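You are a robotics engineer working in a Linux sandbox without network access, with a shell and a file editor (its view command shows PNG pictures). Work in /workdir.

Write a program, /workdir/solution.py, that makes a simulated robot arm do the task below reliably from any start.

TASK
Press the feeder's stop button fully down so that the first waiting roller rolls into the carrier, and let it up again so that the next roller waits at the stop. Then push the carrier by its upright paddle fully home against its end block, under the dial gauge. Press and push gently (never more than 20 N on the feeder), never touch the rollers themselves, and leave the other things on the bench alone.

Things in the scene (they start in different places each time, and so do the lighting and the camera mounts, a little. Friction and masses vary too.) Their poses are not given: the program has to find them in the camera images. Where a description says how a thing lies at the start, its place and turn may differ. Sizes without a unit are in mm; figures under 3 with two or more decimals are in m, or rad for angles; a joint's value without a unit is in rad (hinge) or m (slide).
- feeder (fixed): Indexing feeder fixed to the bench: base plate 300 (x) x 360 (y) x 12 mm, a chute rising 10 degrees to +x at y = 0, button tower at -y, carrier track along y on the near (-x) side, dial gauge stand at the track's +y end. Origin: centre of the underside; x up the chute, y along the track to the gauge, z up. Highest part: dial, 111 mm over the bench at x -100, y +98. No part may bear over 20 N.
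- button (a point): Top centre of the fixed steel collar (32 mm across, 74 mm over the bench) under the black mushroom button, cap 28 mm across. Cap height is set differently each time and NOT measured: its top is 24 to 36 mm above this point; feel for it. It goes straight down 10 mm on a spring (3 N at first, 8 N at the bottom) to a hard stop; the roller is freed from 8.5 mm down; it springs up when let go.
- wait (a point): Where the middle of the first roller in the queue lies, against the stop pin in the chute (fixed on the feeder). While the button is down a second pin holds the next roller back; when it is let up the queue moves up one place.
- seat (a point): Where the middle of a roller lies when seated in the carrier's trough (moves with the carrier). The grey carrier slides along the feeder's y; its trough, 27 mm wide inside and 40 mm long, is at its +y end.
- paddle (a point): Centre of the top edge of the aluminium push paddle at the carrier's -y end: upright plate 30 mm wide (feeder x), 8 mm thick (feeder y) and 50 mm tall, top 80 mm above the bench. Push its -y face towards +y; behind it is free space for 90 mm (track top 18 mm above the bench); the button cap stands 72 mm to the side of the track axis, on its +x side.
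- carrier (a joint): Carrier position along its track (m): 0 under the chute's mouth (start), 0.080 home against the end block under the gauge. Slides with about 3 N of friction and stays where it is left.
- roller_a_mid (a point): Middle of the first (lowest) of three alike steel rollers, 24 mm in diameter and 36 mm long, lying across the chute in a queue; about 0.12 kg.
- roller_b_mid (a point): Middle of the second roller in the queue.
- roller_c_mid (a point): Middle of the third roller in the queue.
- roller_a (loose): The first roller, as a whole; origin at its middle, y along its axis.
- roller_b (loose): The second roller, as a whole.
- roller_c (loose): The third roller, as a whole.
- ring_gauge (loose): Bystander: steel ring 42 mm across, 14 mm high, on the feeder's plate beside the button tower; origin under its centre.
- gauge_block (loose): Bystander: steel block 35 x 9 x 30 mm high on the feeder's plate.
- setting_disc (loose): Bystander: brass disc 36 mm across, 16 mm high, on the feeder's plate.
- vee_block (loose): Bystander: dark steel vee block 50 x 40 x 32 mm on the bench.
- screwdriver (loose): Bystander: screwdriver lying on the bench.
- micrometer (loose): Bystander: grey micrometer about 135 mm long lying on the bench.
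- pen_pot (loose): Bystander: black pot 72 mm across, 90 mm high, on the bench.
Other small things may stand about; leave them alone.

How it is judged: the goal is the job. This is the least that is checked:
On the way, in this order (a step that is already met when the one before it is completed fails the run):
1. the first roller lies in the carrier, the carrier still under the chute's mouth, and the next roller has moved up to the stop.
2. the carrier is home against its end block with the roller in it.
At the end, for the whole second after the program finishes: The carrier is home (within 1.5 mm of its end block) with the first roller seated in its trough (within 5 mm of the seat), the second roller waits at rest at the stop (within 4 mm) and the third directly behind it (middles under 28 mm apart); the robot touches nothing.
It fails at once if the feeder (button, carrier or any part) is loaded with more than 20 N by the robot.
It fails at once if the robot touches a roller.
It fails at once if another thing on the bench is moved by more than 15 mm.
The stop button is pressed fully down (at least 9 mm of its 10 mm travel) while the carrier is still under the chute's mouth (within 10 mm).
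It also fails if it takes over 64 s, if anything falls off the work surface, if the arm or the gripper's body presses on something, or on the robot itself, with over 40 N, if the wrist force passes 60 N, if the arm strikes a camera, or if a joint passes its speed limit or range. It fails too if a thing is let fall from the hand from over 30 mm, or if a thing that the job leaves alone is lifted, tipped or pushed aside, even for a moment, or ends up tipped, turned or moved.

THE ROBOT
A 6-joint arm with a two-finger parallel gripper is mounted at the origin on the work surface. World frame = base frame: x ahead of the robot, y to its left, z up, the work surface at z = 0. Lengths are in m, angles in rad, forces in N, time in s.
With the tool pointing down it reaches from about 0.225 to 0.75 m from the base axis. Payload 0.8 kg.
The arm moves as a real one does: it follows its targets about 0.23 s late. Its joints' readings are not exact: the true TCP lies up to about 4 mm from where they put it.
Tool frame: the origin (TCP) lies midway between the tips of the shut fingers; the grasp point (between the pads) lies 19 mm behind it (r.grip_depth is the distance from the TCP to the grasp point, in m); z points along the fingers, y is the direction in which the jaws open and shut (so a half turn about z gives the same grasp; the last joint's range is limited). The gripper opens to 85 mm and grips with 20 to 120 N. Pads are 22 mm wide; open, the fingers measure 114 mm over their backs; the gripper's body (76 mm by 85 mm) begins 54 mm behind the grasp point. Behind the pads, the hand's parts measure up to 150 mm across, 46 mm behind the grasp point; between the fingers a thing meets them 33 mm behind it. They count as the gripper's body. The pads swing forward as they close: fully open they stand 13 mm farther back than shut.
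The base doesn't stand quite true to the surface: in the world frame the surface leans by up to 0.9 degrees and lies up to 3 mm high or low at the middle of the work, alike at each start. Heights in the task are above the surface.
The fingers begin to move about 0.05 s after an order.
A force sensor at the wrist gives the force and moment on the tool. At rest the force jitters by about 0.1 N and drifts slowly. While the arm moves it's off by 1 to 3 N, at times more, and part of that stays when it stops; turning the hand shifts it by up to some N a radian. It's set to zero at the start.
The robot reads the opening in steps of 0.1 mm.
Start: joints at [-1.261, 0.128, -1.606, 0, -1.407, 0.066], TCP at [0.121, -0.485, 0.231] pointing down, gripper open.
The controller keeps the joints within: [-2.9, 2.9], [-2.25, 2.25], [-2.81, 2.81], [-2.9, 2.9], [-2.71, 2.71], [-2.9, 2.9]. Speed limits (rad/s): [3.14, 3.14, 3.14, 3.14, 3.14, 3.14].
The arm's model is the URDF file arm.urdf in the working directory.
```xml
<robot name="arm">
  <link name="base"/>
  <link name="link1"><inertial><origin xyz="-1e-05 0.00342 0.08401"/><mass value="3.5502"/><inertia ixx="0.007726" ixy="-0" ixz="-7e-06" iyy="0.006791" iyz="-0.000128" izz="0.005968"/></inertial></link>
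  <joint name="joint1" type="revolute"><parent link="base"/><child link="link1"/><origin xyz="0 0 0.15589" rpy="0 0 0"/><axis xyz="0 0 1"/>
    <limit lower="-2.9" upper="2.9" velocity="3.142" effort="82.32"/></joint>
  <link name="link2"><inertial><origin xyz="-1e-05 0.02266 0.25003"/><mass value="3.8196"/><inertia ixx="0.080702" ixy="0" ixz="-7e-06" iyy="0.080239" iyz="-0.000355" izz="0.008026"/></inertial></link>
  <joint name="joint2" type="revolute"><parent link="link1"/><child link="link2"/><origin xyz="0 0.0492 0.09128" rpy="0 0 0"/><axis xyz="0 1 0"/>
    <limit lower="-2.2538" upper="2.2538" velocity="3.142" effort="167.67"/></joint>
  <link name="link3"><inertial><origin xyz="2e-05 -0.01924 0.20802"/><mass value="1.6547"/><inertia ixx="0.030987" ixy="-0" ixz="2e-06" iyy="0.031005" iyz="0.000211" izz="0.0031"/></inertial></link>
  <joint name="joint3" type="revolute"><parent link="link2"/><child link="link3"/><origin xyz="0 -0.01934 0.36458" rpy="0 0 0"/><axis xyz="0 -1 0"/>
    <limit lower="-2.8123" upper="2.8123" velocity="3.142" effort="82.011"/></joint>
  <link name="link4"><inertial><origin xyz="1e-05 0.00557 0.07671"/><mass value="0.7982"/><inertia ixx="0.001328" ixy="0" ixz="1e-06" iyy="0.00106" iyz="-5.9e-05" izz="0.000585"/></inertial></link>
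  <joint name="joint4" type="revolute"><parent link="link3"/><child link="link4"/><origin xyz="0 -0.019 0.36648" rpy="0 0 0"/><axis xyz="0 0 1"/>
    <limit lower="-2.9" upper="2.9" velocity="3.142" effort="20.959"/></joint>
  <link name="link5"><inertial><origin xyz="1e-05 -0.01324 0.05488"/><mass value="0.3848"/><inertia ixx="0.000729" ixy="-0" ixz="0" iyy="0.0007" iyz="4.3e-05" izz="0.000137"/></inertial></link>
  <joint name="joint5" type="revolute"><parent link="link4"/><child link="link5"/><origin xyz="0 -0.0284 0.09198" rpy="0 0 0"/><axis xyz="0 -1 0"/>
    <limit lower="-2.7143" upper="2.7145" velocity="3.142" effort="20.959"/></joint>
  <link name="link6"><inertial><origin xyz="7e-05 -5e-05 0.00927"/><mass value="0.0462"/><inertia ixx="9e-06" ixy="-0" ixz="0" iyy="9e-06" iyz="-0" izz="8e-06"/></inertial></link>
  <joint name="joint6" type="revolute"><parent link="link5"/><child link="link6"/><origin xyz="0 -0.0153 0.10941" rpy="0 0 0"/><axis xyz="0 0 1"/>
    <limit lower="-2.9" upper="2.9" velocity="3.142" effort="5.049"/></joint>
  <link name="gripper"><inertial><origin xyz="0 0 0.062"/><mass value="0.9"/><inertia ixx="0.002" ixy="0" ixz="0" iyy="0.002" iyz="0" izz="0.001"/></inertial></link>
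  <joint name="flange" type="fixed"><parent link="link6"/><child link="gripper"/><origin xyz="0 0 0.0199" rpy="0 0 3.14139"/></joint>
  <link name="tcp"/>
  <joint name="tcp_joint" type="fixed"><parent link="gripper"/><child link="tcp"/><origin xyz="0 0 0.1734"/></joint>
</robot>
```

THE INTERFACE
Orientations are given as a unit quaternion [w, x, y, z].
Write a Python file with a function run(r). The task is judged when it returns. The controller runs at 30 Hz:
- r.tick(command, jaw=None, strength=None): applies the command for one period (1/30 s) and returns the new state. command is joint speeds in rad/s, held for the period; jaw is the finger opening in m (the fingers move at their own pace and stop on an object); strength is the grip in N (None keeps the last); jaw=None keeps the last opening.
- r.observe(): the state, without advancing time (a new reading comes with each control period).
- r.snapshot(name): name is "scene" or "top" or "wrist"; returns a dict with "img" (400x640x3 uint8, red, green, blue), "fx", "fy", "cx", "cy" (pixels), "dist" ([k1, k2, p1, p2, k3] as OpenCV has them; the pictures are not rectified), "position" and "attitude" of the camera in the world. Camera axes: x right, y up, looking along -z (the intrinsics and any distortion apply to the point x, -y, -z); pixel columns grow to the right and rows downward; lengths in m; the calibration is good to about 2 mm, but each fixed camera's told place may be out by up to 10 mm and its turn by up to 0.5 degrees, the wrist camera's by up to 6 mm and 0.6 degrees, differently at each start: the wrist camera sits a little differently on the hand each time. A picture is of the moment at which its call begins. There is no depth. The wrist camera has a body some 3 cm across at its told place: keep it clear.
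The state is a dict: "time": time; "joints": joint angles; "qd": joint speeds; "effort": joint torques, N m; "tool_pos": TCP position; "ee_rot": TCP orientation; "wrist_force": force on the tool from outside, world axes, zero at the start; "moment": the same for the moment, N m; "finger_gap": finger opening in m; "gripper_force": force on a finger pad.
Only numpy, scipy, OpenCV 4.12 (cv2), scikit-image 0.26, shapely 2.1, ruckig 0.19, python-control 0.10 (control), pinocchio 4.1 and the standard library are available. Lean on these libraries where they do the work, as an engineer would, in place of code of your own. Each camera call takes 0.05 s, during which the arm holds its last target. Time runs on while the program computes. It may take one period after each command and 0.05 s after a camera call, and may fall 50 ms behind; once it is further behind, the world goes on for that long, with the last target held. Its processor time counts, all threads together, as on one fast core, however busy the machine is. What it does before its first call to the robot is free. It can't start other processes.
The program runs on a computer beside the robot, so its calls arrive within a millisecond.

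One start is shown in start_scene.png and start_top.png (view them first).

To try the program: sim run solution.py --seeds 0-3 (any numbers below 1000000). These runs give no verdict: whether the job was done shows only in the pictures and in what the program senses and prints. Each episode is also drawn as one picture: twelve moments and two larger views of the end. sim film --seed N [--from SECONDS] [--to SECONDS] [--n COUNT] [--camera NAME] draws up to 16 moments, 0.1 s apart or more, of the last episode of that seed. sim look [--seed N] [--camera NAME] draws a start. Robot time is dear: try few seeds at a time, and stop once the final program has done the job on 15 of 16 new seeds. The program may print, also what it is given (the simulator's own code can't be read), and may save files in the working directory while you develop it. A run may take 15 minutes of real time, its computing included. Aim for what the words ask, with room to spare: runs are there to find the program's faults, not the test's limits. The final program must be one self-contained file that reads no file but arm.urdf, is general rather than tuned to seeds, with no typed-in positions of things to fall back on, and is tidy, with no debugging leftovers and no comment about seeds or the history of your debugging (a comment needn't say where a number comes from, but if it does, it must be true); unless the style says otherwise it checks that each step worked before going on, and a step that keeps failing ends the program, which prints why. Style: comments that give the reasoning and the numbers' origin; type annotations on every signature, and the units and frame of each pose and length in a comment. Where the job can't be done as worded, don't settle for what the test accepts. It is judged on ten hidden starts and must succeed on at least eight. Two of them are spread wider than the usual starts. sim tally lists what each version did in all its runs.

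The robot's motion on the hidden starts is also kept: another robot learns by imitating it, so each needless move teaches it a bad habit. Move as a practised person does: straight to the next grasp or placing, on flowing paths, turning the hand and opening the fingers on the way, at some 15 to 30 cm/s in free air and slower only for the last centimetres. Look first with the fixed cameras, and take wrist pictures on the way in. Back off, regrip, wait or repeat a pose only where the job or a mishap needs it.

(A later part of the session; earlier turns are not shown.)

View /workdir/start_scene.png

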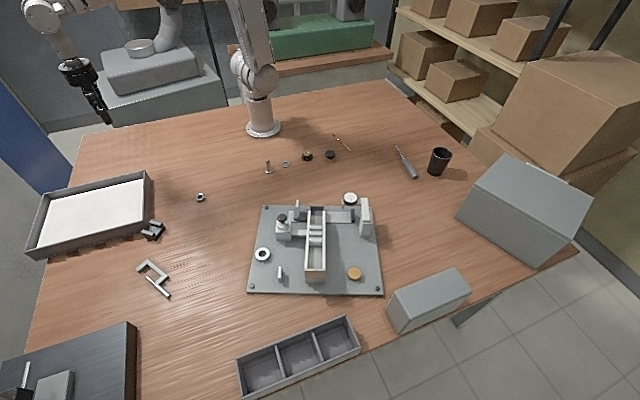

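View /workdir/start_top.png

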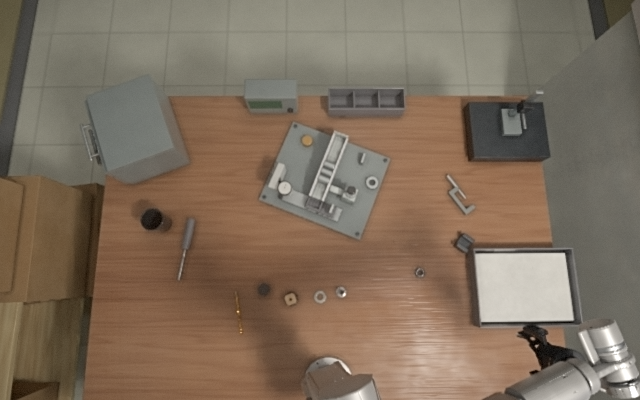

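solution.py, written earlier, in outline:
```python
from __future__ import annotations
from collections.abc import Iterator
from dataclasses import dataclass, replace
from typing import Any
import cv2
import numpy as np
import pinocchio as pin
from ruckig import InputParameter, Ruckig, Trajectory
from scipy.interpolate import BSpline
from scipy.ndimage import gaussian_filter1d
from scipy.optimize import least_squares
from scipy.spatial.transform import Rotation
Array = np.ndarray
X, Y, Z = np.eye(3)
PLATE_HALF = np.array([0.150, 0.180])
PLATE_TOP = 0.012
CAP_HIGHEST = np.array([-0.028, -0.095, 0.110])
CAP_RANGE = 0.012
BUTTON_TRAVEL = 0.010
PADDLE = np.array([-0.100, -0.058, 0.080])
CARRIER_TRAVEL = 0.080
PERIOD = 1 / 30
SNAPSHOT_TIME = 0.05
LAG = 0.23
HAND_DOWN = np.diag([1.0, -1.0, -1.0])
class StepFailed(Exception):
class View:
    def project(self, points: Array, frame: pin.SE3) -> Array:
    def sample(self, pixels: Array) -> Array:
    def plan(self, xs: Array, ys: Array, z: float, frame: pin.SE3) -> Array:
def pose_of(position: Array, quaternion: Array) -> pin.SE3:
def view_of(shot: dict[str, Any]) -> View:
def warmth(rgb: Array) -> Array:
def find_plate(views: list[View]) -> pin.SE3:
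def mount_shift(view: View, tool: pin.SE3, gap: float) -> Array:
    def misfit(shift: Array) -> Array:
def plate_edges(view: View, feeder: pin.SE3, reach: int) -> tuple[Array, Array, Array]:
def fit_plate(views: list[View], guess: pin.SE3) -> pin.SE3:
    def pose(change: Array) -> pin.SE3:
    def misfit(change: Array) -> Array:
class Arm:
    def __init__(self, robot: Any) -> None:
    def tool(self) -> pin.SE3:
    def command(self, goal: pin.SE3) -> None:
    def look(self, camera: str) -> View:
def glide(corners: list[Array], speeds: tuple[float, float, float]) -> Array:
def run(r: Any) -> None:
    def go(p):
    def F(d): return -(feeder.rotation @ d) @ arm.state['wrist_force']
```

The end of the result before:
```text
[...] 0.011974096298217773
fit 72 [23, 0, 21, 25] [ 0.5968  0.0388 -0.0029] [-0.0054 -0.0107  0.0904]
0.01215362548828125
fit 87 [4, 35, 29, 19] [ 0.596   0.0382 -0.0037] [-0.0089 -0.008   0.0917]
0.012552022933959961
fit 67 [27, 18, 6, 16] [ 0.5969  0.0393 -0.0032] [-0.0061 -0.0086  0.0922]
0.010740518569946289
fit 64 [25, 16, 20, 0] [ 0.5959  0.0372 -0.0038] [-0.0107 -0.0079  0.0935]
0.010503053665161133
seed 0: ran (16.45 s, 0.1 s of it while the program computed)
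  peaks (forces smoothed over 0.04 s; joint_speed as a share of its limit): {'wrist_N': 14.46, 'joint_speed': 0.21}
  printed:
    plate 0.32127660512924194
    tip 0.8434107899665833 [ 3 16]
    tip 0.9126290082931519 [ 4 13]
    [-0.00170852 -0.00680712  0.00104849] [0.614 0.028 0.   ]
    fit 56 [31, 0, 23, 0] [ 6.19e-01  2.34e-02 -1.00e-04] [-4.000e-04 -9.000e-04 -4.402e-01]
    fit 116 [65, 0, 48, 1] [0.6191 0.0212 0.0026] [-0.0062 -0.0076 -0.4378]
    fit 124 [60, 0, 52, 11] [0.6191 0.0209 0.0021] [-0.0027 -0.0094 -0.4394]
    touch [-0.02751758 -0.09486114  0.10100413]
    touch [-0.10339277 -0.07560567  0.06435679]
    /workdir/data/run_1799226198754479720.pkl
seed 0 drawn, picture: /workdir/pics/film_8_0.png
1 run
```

```bash
cd /workdir; cat > dev/show.py <<'E'
import pickle,glob,sys,numpy as np,cv2
d=pickle.load(open(sorted(glob.glob('data/run_*'))[int(sys.argv[1])],'rb'))
np.set_printoptions(precision=1,suppress=True,linewidth=170)
for n in d['notes'][::2]:print('%.2f'%n[0],n[1:4]*1e3,n[4:7]*1e3,n[7:])
im=[p['img'][...,::-1] for p in d['pics'][3:]];im+=[im[0]*0]*(-len(im)%3)
cv2.imwrite('/tmp/z.png',cv2.vconcat([cv2.hconcat(im[i:i+3]) for i in range(0,len(im),3)]))
E
python dev/show.py -1
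```

View /tmp/z.png

View /workdir/pics/film_8_0.png

```text
3.33 [-28.3 -97.7 128.2] [-28.  -95.  117.5] [-5.7 -5.  -0.8]
3.40 [-27.8 -96.6 124.5] [-28.  -95.  116.5] [-6.4 -5.4  0. ]
3.47 [-27.6 -96.  121.8] [-28.  -95.  115.5] [-6.6 -4.9 -0.2]
3.53 [-27.5 -95.7 119.9] [-28.  -95.  114.5] [-6.1 -4.5 -0.7]
3.60 [-27.4 -95.4 118.4] [-28.  -95.  113.5] [-6.6 -5.  -0.7]
3.67 [-27.4 -95.3 117. ] [-28.  -95.  112.5] [-6.2 -5.1 -0.4]
3.73 [-27.4 -95.2 115.8] [-28.  -95.  111.5] [-6.2 -4.9 -0.4]
3.80 [-27.4 -95.1 114.6] [-28.  -95.  110.5] [-5.9 -5.1 -0. ]
3.87 [-27.5 -95.  113.4] [-28.  -95.  109.5] [-6.  -5.  -0.3]
3.93 [-27.5 -95.  112.3] [-28.  -95.  108.5] [-6.6 -5.  -0.6]
4.00 [-27.5 -94.9 111.3] [-28.  -95.  107.5] [-6.8 -4.9 -0.2]
4.07 [-27.5 -94.9 110.2] [-28.  -95.  106.5] [-6.3 -4.9  0.6]
4.13 [-27.5 -94.9 109.2] [-28.  -95.  105.5] [-5.6 -5.6  0. ]
4.20 [-27.6 -94.9 108.2] [-28.  -95.  104.5] [-6.  -4.9  0.2]
4.27 [-27.6 -94.9 107.1] [-28.  -95.  103.5] [-5.8 -5.1  0.1]
4.33 [-27.6 -94.9 106.1] [-28.  -95.  102.5] [-6.3 -5.  -0.2]
4.40 [-27.6 -94.9 105.1] [-28.  -95.  101.5] [-6.6 -5.1 -0.2]
4.47 [-27.6 -94.9 104.1] [-28.  -95.  100.5] [-6.3 -4.8 -0.6]
4.53 [-27.6 -94.8 103.1] [-28.  -95.   99.5] [-6.2 -4.7 -0.3]
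4.60 [-27.6 -94.9 102.2] [-28.  -95.   98.5] [-6.4 -5.1  1.8]
4.67 [-27.5 -94.9 101.4] [-28.  -95.   97.5] [-6.9 -6.   1.8]
4.73 [-27.5 -94.9 100.5] [-28.  -95.   96.5] [-6.8 -5.8  2.8]
4.80 [-27.5 -94.9  99.5] [-28.  -95.   95.5] [-7.3 -6.   2.7]
4.87 [-27.5 -94.9  98.5] [-28.  -95.   94.5] [-7.2 -6.1  3.6]
4.93 [-27.5 -94.9  97.5] [-28.  -95.   93.9] [-7.4 -5.5  4. ]
5.00 [-27.5 -94.9  96.5] [-28.  -95.   93.7] [-7.4 -6.3  4.2]
5.07 [-27.5 -94.9  95.7] [-28.  -95.   93.5] [-7.3 -6.5  4. ]
5.13 [-27.5 -94.9  95.2] [-28.  -95.   93.3] [-8.  -6.6  5.2]
5.20 [-27.5 -94.9  94.8] [-28.  -95.   93.1] [-7.9 -6.7  5.1]
5.27 [-27.5 -94.9  94.5] [-28.  -95.   92.9] [-7.5 -6.6  5.4]
5.33 [-27.5 -94.9  94.2] [-28.  -95.   92.7] [-7.8 -6.4  5.2]
5.40 [-27.4 -94.9  94.1] [-28.  -95.   92.5] [-8.3 -6.5  6.5]
5.47 [-27.4 -94.9  94. ] [-28.  -95.   92.3] [-8.5 -6.7  6.8]
5.53 [-27.4 -94.9  93.9] [-28.  -95.   92.1] [-8.3 -6.8  6.7]
5.60 [-27.4 -94.9  93.7] [-28.  -95.   91.9] [-8.5 -7.   6.8]
5.67 [-27.4 -94.9  93.5] [-28.  -95.   91.7] [-8.4 -6.7  7.3]
5.73 [-27.4 -94.9  93.3] [-28.  -95.   91.5] [-8.2 -6.7  7.5]
5.80 [-27.4 -94.9  93.1] [-28.  -95.   91.3] [-8.4 -6.6  7.1]
5.87 [-27.4 -94.9  93. ] [-28.  -95.   91.1] [-8.4 -6.7  7.4]
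5.93 [-27.4 -94.9  92.8] [-28.  -95.   90.9] [-8.3 -6.4  7.3]
6.00 [-27.4 -94.9  92.6] [-28.  -95.   90.7] [-8.2 -6.5  7.7]
6.07 [-27.4 -94.9  92.4] [-28.  -95.   90.5] [-8.5 -6.7  7.7]
6.13 [-27.3 -94.9  92.3] [-28.  -95.   90.3] [-9.  -6.8  8.8]
6.20 [-27.3 -94.9  92.3] [-28.  -95.   90.1] [-9.3 -6.9  9.6]
6.27 [-27.3 -94.9  92.3] [-28.  -95.   89.9] [-9.6 -7.4 10.2]
6.33 [-27.3 -94.9  92.2] [-28.  -95.   89.8] [-10.   -7.3  11.1]
6.40 [-27.3 -94.9  92.2] [-28.  -95.   89.8] [-10.4  -7.5  11.8]
6.47 [-27.3 -94.9  92.2] [-28.  -95.   89.8] [-10.7  -7.5  12.7]
6.53 [-27.3 -95.   92.2] [-28.  -95.   89.8] [-10.7  -7.6  13. ]
6.60 [-27.3 -95.   92.2] [-28.  -95.   89.8] [-10.7  -7.6  13.1]
6.67 [-27.3 -95.   92.2] [-28.  -95.   89.8] [-10.8  -7.7  13. ]
6.73 [-27.3 -95.   92.2] [-28.  -95.   89.8] [-10.7  -7.6  13.3]
6.80 [-27.3 -95.   92.2] [-28.  -95.   89.8] [-10.9  -7.5  13.4]
6.87 [-27.3 -95.   92.2] [-28.  -95.   89.8] [-10.9  -7.6  13.1]
6.93 [-27.3 -95.   92.2] [-28.  -95.   89.8] [-10.9  -7.6  13.3]
7.05 [-27.2 -95.   92.2] [-28.  -95.   89.8] [-10.8  -7.7  13.3]
7.12 [-27.3 -95.   92.2] [-28.  -95.   90.5] [-10.8  -7.6  13.2]
7.18 [-27.3 -95.   92.2] [-28.1 -95.   93. ] [-11.1  -7.6  13.2]
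7.25 [-27.3 -95.   92.2] [-29.  -94.9  98. ] [-10.9  -7.6  13. ]
7.32 [-27.4 -94.9  92.5] [-32.  -94.6 105.1] [-7.9 -5.1  6.6]
7.38 [-27.7 -94.9  94.6] [-38.4 -93.9 112. ] [-3.8 -5.3  5.5]
7.45 [-28.3 -94.7  99.3] [-47.3 -92.9 116.5] [-2.6 -5.1  2.9]
7.52 [-32.9 -94.5 104.5] [-57.1 -92.  118.7] [-5.2 -4.8 -0.2]
7.58 [-40.3 -93.9 108.9] [-67.1 -91.  118.8] [-5.1 -4.6 -0.8]
7.65 [-48.  -92.9 112.7] [-77.  -90.2 117.2] [-6.3 -5.8 -0.1]
7.72 [-56.6 -91.9 115.2] [-86.4 -89.5 113.5] [-6.1 -4.5 -0.1]
7.78 [-66.  -91.  115.9] [-94.3 -89.3 107.4] [-6. -4. -0.]
7.85 [-75.  -90.2 114.6] [-99.7 -89.2  98.9] [-5.6 -4.5  0.8]
7.92 [-83.4 -89.6 111.1] [-102.5  -89.1   89.3] [-7.3 -3.4  1.3]
8.03 [-94.7 -89.1 100.7] [-103.6  -88.6   79.9] [-6.4 -5.5 -0.6]
8.10 [-98.4 -88.9  94.7] [-104.   -87.8   72.2] [-6.6 -4.8  0.3]
8.17 [-100.2  -88.4   88.6] [-104.   -87.1   67.1] [-7.1 -5.5  0.4]
8.23 [-101.4  -87.8   82. ] [-104.   -86.6   64.7] [-6.3 -5.   0.7]
8.35 [-103.   -87.2   72. ] [-104.   -86.5   64. ] [-6.4 -6.1  0.2]
8.42 [-103.3  -87.    68.8] [-104.  -86.   64.] [-6.4 -5.1 -0.1]
8.48 [-103.4  -86.7   66.9] [-104.  -85.   64.] [-6.  -5.2  0.1]
8.55 [-103.3  -86.2   66. ] [-104.  -84.   64.] [-6.1 -5.  -0.3]
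8.62 [-103.4  -85.6   65.4] [-104.  -83.   64.] [-5.9 -5.6 -0.2]
8.68 [-103.6  -84.9   64.8] [-104.  -82.   64.] [-6.1 -5.3 -0.3]
8.80 [-104.2  -83.6   64.1] [-104.  -81.   64.] [-5.9 -4.9 -0.3]
8.87 [-104.1  -82.7   64.1] [-104.  -80.   64.] [-6.4 -5.1 -0.4]
8.93 [-103.9  -81.8   64.2] [-104.  -79.   64.] [-6.7 -5.3  0. ]
9.00 [-103.7  -80.9   64.3] [-104.  -78.   64.] [-6.1 -5.5  0.2]
9.07 [-103.6  -79.9   64.3] [-104.  -77.   64.] [-6.3 -5.7 -0.1]
9.13 [-103.5  -78.9   64.3] [-104.  -76.   64.] [-6.1 -5.3  0.1]
9.20 [-103.4  -77.9   64.3] [-104.  -75.   64.] [-5.9 -5.4 -0.2]
9.27 [-103.3  -76.9   64.3] [-104.  -74.   64.] [-5.8 -5.   0.2]
9.33 [-103.4  -75.9   64.4] [-104.  -73.   64.] [-5.9 -4.9 -0.2]
9.40 [-103.4  -75.6   64.4] [-104.  -72.   64.] [-5.7 -8.1  0.8]
9.47 [-103.4  -75.    64.4] [-104.   -70.4   64. ] [-6.1 -8.5  1.2]
9.53 [-103.4  -73.9   64.4] [-104.   -67.1   64. ] [-6.  -8.3  0.8]
9.60 [-103.4  -72.4   64.4] [-104.   -62.3   64. ] [-5.8 -8.8  1.9]
9.67 [-103.4  -70.    64.4] [-104.  -57.   64.] [-6.1 -9.4  1.5]
9.73 [-103.4  -66.5   64.4] [-104.   -51.7   64. ] [-6.1 -8.9  0.8]
9.80 [-103.3  -62.2   64.4] [-104.   -46.4   64. ] [-6.3 -8.6  1.3]
9.87 [-103.3  -57.4   64.4] [-104.   -41.1   64. ] [-6.4 -9.   0.9]
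9.93 [-103.3  -52.3   64.4] [-104.   -35.9   64. ] [-6.8 -8.7  0.8]
10.00 [-103.3  -47.1   64.4] [-104.   -30.6   64. ] [-6.2 -8.1  0.6]
10.07 [-103.3  -41.9   64.5] [-104.   -25.3   64. ] [-5.7 -8.1  0.6]
10.13 [-103.3  -36.6   64.5] [-104.  -20.   64.] [-5.1 -8.1  0. ]
10.20 [-103.3  -31.4   64.5] [-104.   -14.7   64. ] [-5.9 -8.5  0.6]
10.27 [-103.3  -26.1   64.5] [-104.    -9.5   64. ] [-5.7 -9.2  0.8]
10.33 [-103.3  -20.8   64.5] [-104.    -5.1   64. ] [-4.5 -8.7  0.8]
10.40 [-103.2  -15.7   64.5] [-104.    -2.6   64. ] [-5.5 -8.3  1.6]
10.47 [-103.2  -10.9   64.5] [-104.    -1.7   64. ] [-4.4 -7.5  1.5]
10.53 [-103.2   -7.2   64.5] [-104.    -1.5   64. ] [-4.2 -8.2  1.9]
10.60 [-103.2   -4.6   64.5] [-104.    -1.3   64. ] [-3.7 -8.   1.9]
10.67 [-103.2   -3.1   64.6] [-104.    -1.1   64. ] [-3.3 -8.1  2.1]
10.73 [-103.2   -2.2   64.6] [-104.    -0.9   64. ] [-3.5 -8.2  1.5]
10.80 [-103.2   -1.6   64.6] [-104.    -0.7   64. ] [-3.7 -8.4  1.5]
10.87 [-103.3   -1.3   64.6] [-104.    -0.5   64. ] [-3.5 -8.2  1.7]
10.93 [-103.3   -1.    64.6] [-104.    -0.3   64. ] [-3.2 -8.2  1.5]
11.00 [-103.4   -0.7   64.5] [-104.    -0.1   64. ] [-3.4 -7.9  1.1]
11.07 [-103.5   -0.5   64.4] [-104.     0.1   64. ] [-3.7 -7.9  1.4]
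11.13 [-103.6   -0.3   64.4] [-104.     0.3   64. ] [-3.7 -8.5  1.4]
11.20 [-103.6    0.    64.4] [-104.     0.5   64. ] [-4.  -8.1  1.3]
11.27 [-103.6    0.2   64.4] [-104.     0.7   64. ] [-3.9 -8.2  1.5]
11.33 [-103.6    0.5   64.4] [-104.     0.9   64. ] [-4.  -8.4  1.3]
11.40 [-103.6    0.7   64.4] [-104.     1.1   64. ] [-3.9 -8.4  1.6]
11.47 [-103.6    0.9   64.4] [-104.     1.3   64. ] [-4.  -8.3  1.1]
11.53 [-103.6    1.1   64.4] [-104.     1.5   64. ] [-3.9 -8.4  1.6]
11.60 [-103.6    1.3   64.4] [-104.     1.7   64. ] [-3.9 -8.2  1.4]
11.67 [-103.6    1.5   64.4] [-104.     1.9   64. ] [-3.8 -8.4  1.6]
11.73 [-103.6    1.7   64.4] [-104.     2.1   64. ] [-3.3 -8.1  1.5]
11.80 [-103.6    1.9   64.4] [-104.     2.3   64. ] [-3.5 -8.   1.6]
11.87 [-103.6    2.1   64.4] [-104.     2.5   64. ] [-3.8 -8.4  1.6]
11.93 [-103.6    2.3   64.4] [-104.     2.7   64. ] [-3.2 -8.   1.6]
12.00 [-103.6    2.5   64.4] [-104.     2.9   64. ] [-3.3 -8.1  1.5]
12.07 [-103.6    2.7   64.4] [-104.     3.1   64. ] [-3.1 -8.2  1.4]
12.13 [-103.6    2.9   64.4] [-104.     3.3   64. ] [-3.4 -8.1  1.3]
12.20 [-103.6    3.1   64.4] [-104.     3.5   64. ] [-3.2 -8.1  1.7]
12.27 [-103.6    3.3   64.4] [-104.     3.7   64. ] [-3.5 -8.3  1.5]
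12.33 [-103.6    3.5   64.4] [-104.     3.9   64. ] [-3.5 -7.7  1.9]
12.40 [-103.6    3.7   64.4] [-104.     4.1   64. ] [-3.8 -8.   1.7]
12.47 [-103.6    3.9   64.4] [-104.     4.3   64. ] [-3.7 -7.8  1.7]
12.53 [-103.6    4.1   64.4] [-104.     4.5   64. ] [-3.5 -7.6  1.8]
12.60 [-103.6    4.3   64.4] [-104.     4.7   64. ] [-3.1 -7.7  1.9]
12.67 [-103.7    4.5   64.3] [-104.     4.9   64. ] [-4.  -8.3  1.5]
12.73 [-103.8    4.6   64.3] [-104.     5.1   64. ] [-4.  -8.1  1.7]
12.80 [-103.8    4.7   64.3] [-104.     5.3   64. ] [-3.6 -9.   2.1]
12.87 [-103.8    4.7   64.3] [-104.     5.5   64. ] [ -3.8 -10.    2.5]
12.93 [-103.8    4.7   64.3] [-104.     5.7   64. ] [ -3.9 -10.5   2.6]
13.00 [-103.8    4.7   64.3] [-104.     5.9   64. ] [ -3.7 -11.    2.9]
13.07 [-103.8    4.7   64.3] [-104.     6.1   64. ] [ -3.7 -11.3   3.3]
13.13 [-103.8    4.7   64.3] [-104.     6.3   64. ] [ -4.1 -11.9   3.7]
13.20 [-103.8    4.8   64.3] [-104.     6.5   64. ] [ -4.  -12.3   4. ]
13.27 [-103.8    4.8   64.3] [-104.     6.7   64. ] [ -4.2 -12.9   4. ]
13.33 [-103.8    4.8   64.3] [-104.     6.8   64. ] [ -4.4 -13.5   4.2]
13.40 [-103.8    4.8   64.3] [-104.     6.8   64. ] [ -4.5 -13.9   4.6]
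13.47 [-103.8    4.8   64.3] [-104.     6.8   64. ] [ -4.6 -14.    4.7]
13.53 [-103.8    4.8   64.3] [-104.     6.8   64. ] [ -4.6 -14.2   4.8]
13.60 [-103.8    4.8   64.3] [-104.     6.8   64. ] [ -4.7 -14.5   5. ]
13.67 [-103.8    4.8   64.3] [-104.     6.8   64. ] [ -4.6 -14.3   4.9]
13.73 [-103.8    4.8   64.3] [-104.     6.8   64. ] [ -4.6 -14.3   5.1]
13.80 [-103.8    4.8   64.3] [-104.     6.8   64. ] [ -4.8 -14.6   5. ]
13.92 [-103.8    4.8   64.3] [-104.     6.6   64. ] [ -4.8 -14.5   5. ]
13.98 [-103.8    4.8   64.3] [-104.     5.3   64.1] [ -4.6 -14.5   5.1]
14.05 [-103.8    4.8   64.3] [-104.     1.9   65. ] [ -4.9 -14.5   5. ]
14.12 [-103.8    4.7   64.3] [-104.    -2.9   68.8] [ -4.2 -11.    2.6]
14.18 [-104.2    4.5   64.6] [-104.    -7.1   76. ] [-6.1 -4.7 -0.1]
14.25 [-104.8    2.9   66.4] [-104.    -9.9   85.2] [-5.9 -4.7 -0.7]
14.32 [-105.1   -0.6   70.9] [-104.   -11.6   94.9] [-6.6 -5.  -0.2]
14.38 [-105.    -4.    77.6] [-104.   -12.6  104.5] [-5.2 -5.7  0.1]
14.45 [-104.9   -7.2   85.3] [-104.   -13.   112.8] [-6.5 -5.  -1. ]
14.52 [-104.6   -9.4   93.9] [-104.   -13.2  119. ] [-6.3 -4.3  0.4]
14.58 [-104.   -10.6  102.6] [-104.   -13.2  122.5] [-5.7 -4.7 -0.9]
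14.65 [-103.6  -11.4  110.1] [-104.   -13.2  123.8] [-6.2 -5.5  0.4]
14.72 [-103.4  -11.8  115.7] [-104.   -13.2  124. ] [-6.  -5.6  0.3]
14.83 [-103.5  -12.4  121. ] [-104.   -13.2  124. ] [-6.6 -5.2 -0.2]
14.90 [-103.6  -12.7  122.2] [-104.   -13.2  124. ] [-6.2 -5.4 -0.2]
14.97 [-103.8  -12.9  122.9] [-104.   -13.2  124. ] [-6.2 -5.1  0.1]
15.03 [-103.8  -13.   123.4] [-104.   -13.2  124. ] [-6.1 -5.1 -0.1]
15.10 [-103.8  -13.   123.7] [-104.   -13.2  124. ] [-6.2 -4.7  0. ]
```

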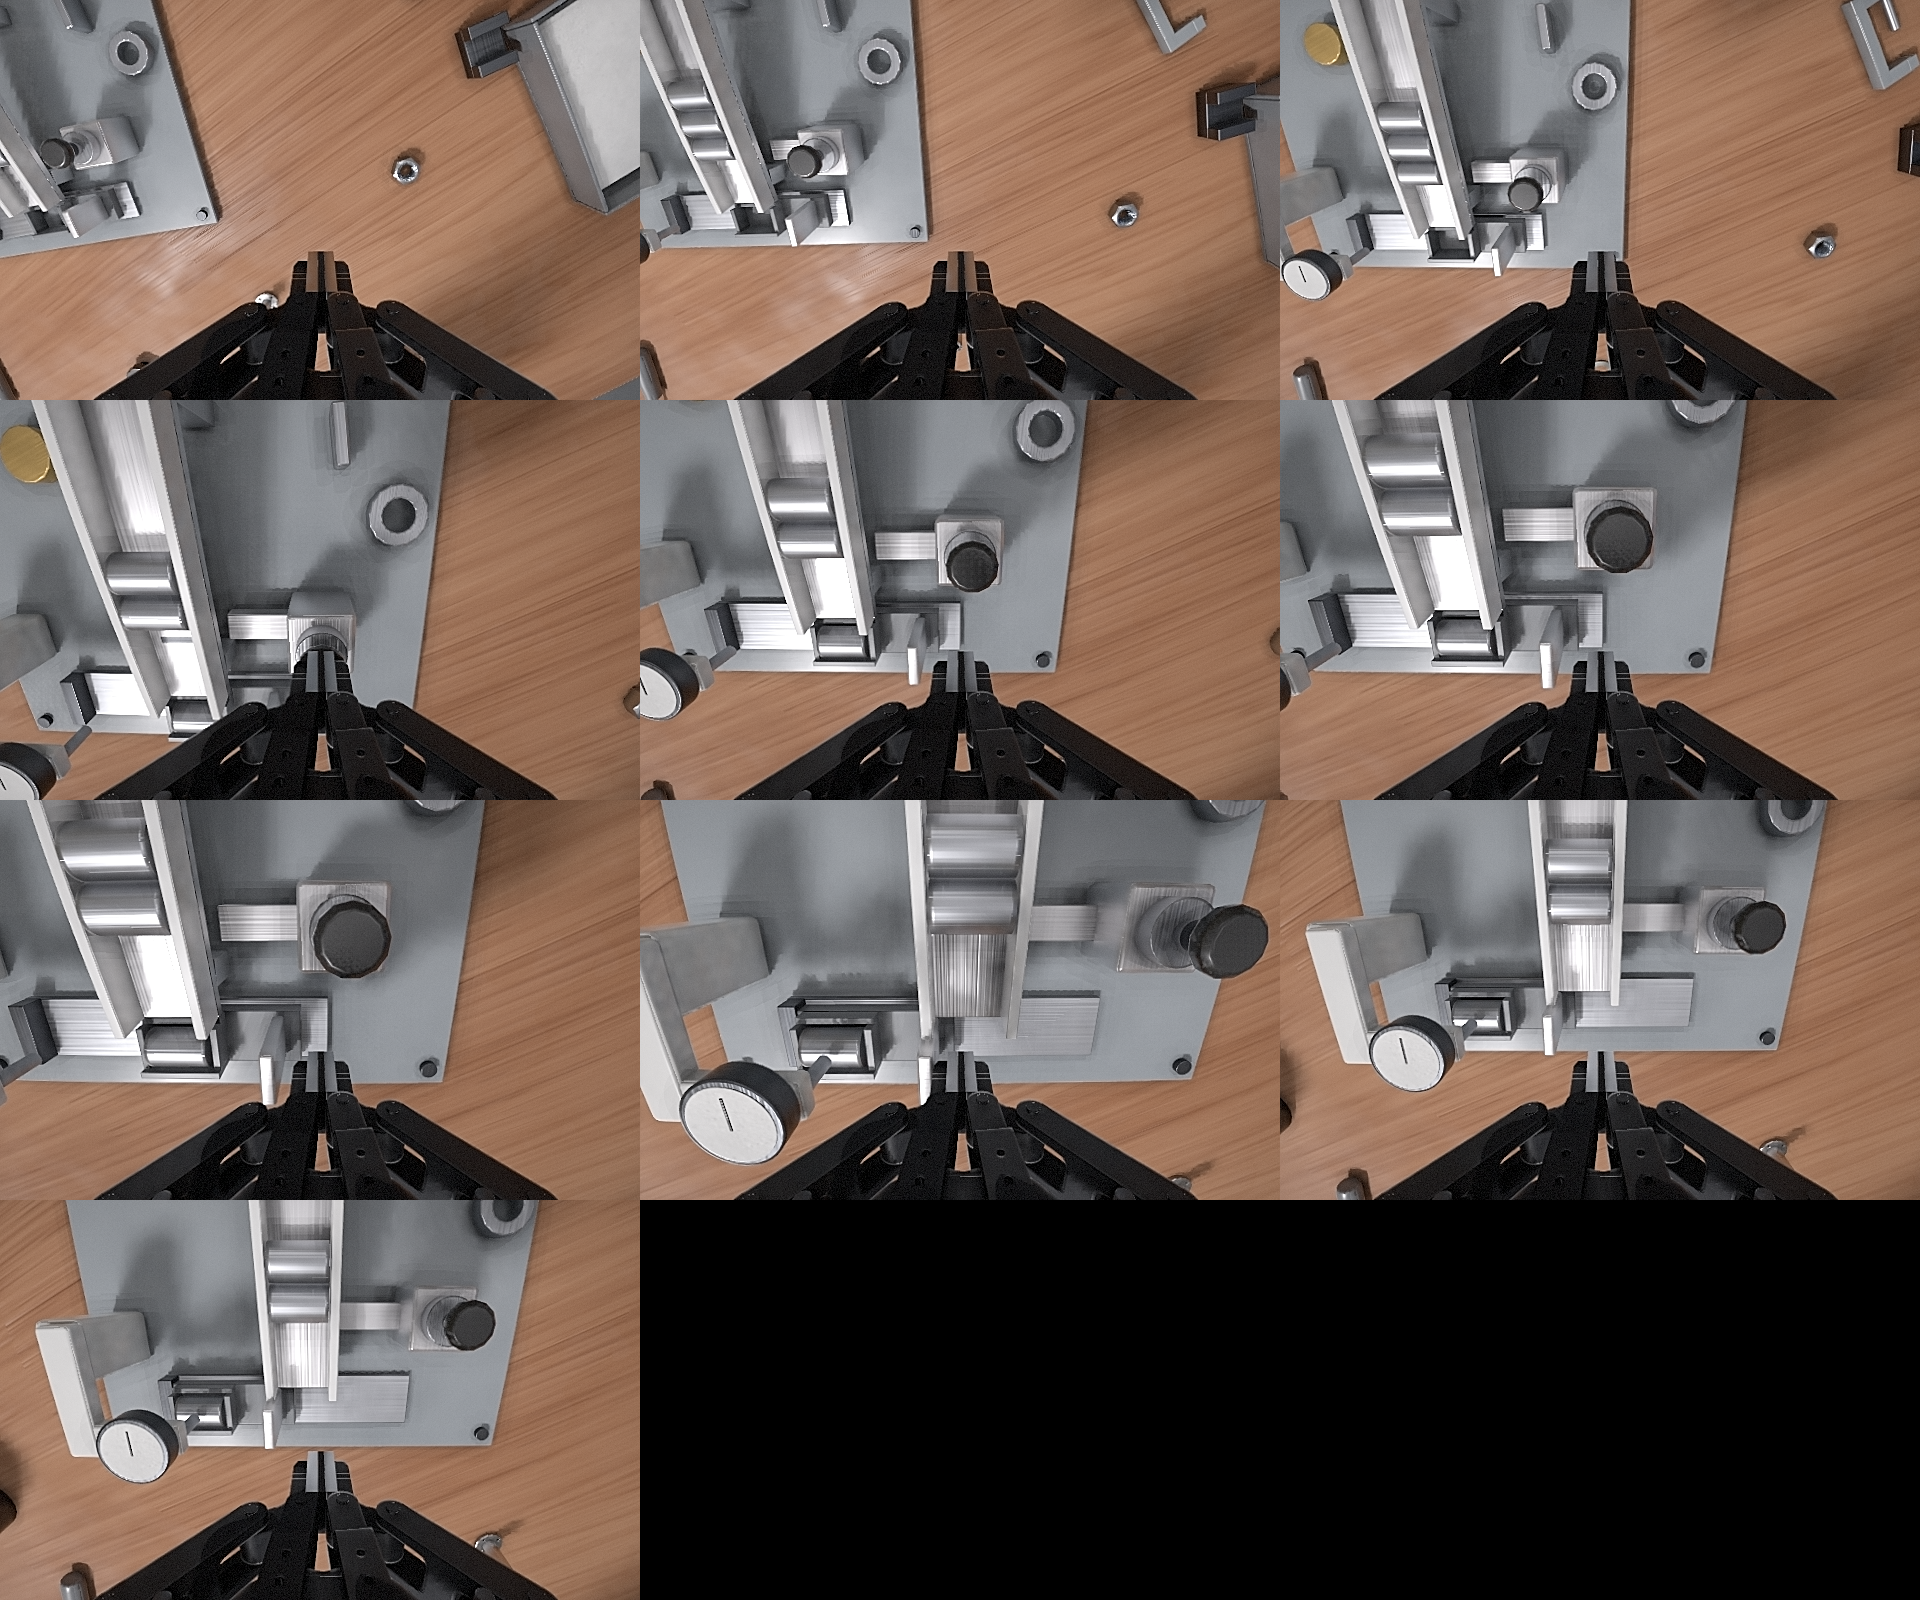

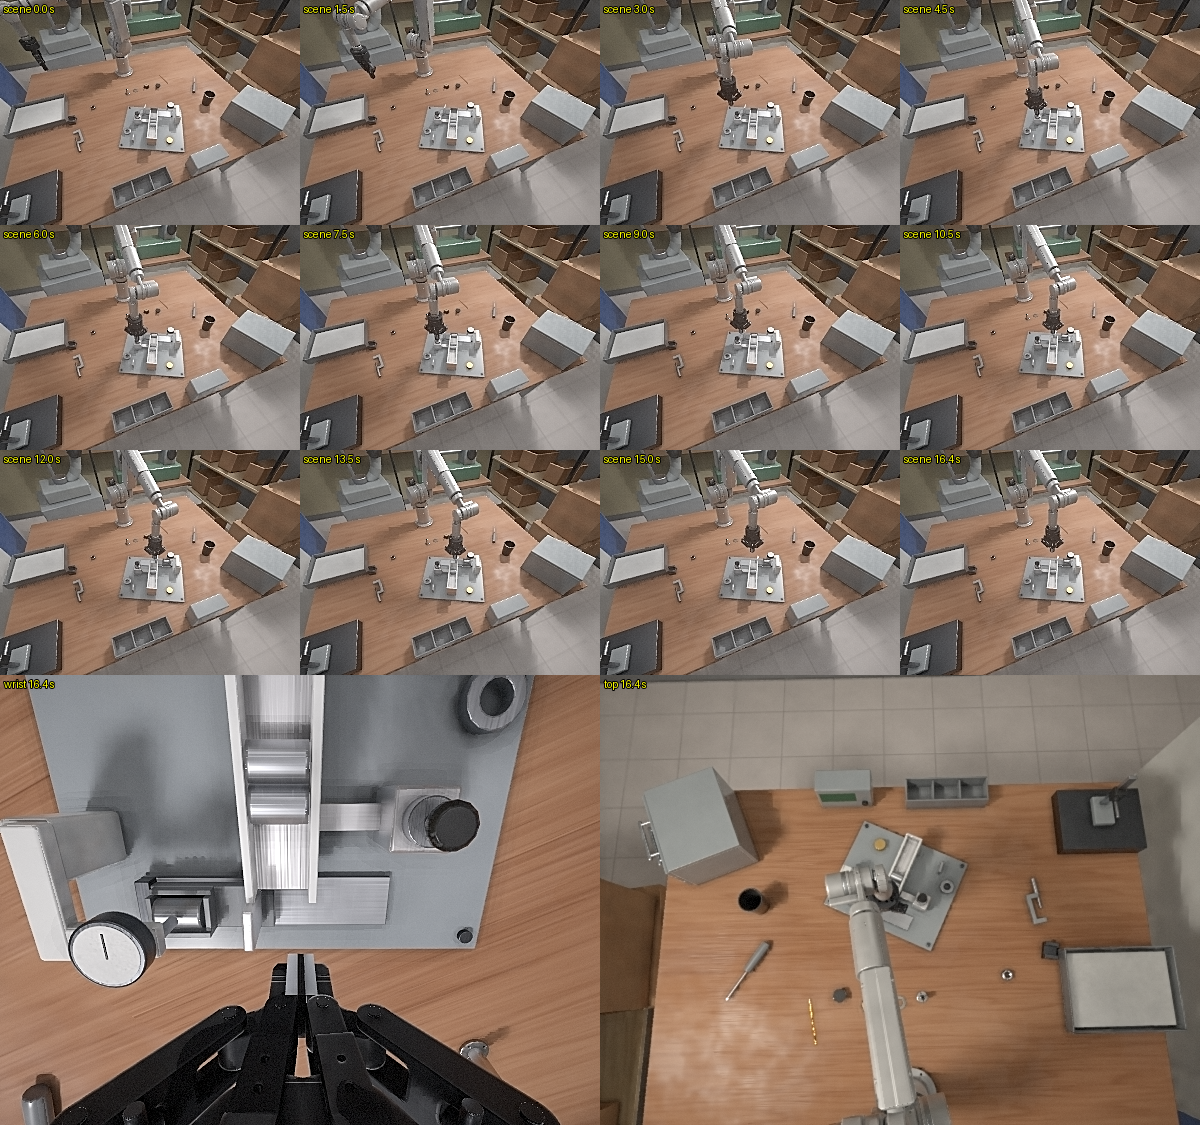

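```bash
cd /workdir; cat > dev/t3.py <<'E'
import sys;sys.path.insert(0,'.')
import solution as S
from solution import *
import pickle,glob
d=pickle.load(open(sorted(glob.glob('data/run_*'))[0],'rb'));P=d['pics']
F=find_plate([view_of(p) for p in P[:2]]);st=P[2]['state'];m=mount_shift(view_of(P[2]),pose_of(st['tool_pos'],st['ee_rot']),st['finger_gap'])
V=[view_of(p) for p in P[3:]];V=[replace(v,pose=v.pose*pin.SE3(np.eye(3),m)) for v in V]
F=fit_plate(V[1:3],F)
for v in V[4:]:fit_plate([v],F)
rows=[]
for (x0,x1,y,z) in [(-.045,.05,0,.066),(-.125,-.075,0,.04),(-.125,-.075,.08,.04)]:
    r=[]
    for v in [V[i] for i in(1,2,3,4,5,6,7,9)]:
        xs=np.arange(x1,x0,-.00025);o=np.ascontiguousarray(v.plan(xs,y+np.arange(.03,-.03,-.00025),z,F).astype('u1')[...,::-1])
        for k in np.arange(np.ceil(x0*100)/100,x1,.01):cv2.putText(o,'-%d'%round(k*1e3) if 0 else '%d'%round(k*1e3),(0,int((x1-k)/.00025)+4),0,.4,(0,0,255))
        pr=np.median(o[:,80:160].mean(-1),1);cv2.polylines(o,[np.c_[pr*.9,np.arange(len(pr))].astype('i4')],False,(0,200,0));r.append(o)
    rows.append(cv2.hconcat(r))
cv2.imwrite('/tmp/z.png',cv2.vconcat(rows))
E
python dev/t3.py
```

View /tmp/z.png

```text
plate 0.32127660512924194
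tip 0.8434107899665833 [ 3 16]
tip 0.9126290082931519 [ 4 13]
fit 124 [60, 0, 52, 10] [0.6191 0.021  0.002 ] [-0.002  -0.0094 -0.4398]
fit 53 [26, 0, 22, 5] [ 6.188e-01  2.130e-02 -1.000e-04] [ 0.0045 -0.0054 -0.4431]
fit 47 [26, 0, 19, 1] [ 0.6179  0.0211 -0.001 ] [ 0.008  -0.0063 -0.4436]
fit 47 [28, 0, 19, 0] [6.187e-01 2.110e-02 1.000e-04] [ 0.0096 -0.007  -0.4449]
fit 49 [23, 0, 14, 12] [6.191e-01 2.210e-02 1.000e-04] [ 0.0043 -0.0141 -0.4412]
fit 59 [26, 0, 20, 12] [6.191e-01 2.200e-02 2.000e-04] [ 0.0049 -0.0131 -0.4418]
fit 61 [28, 0, 20, 12] [6.192e-01 2.220e-02 3.000e-04] [ 0.0032 -0.0127 -0.4417]
```

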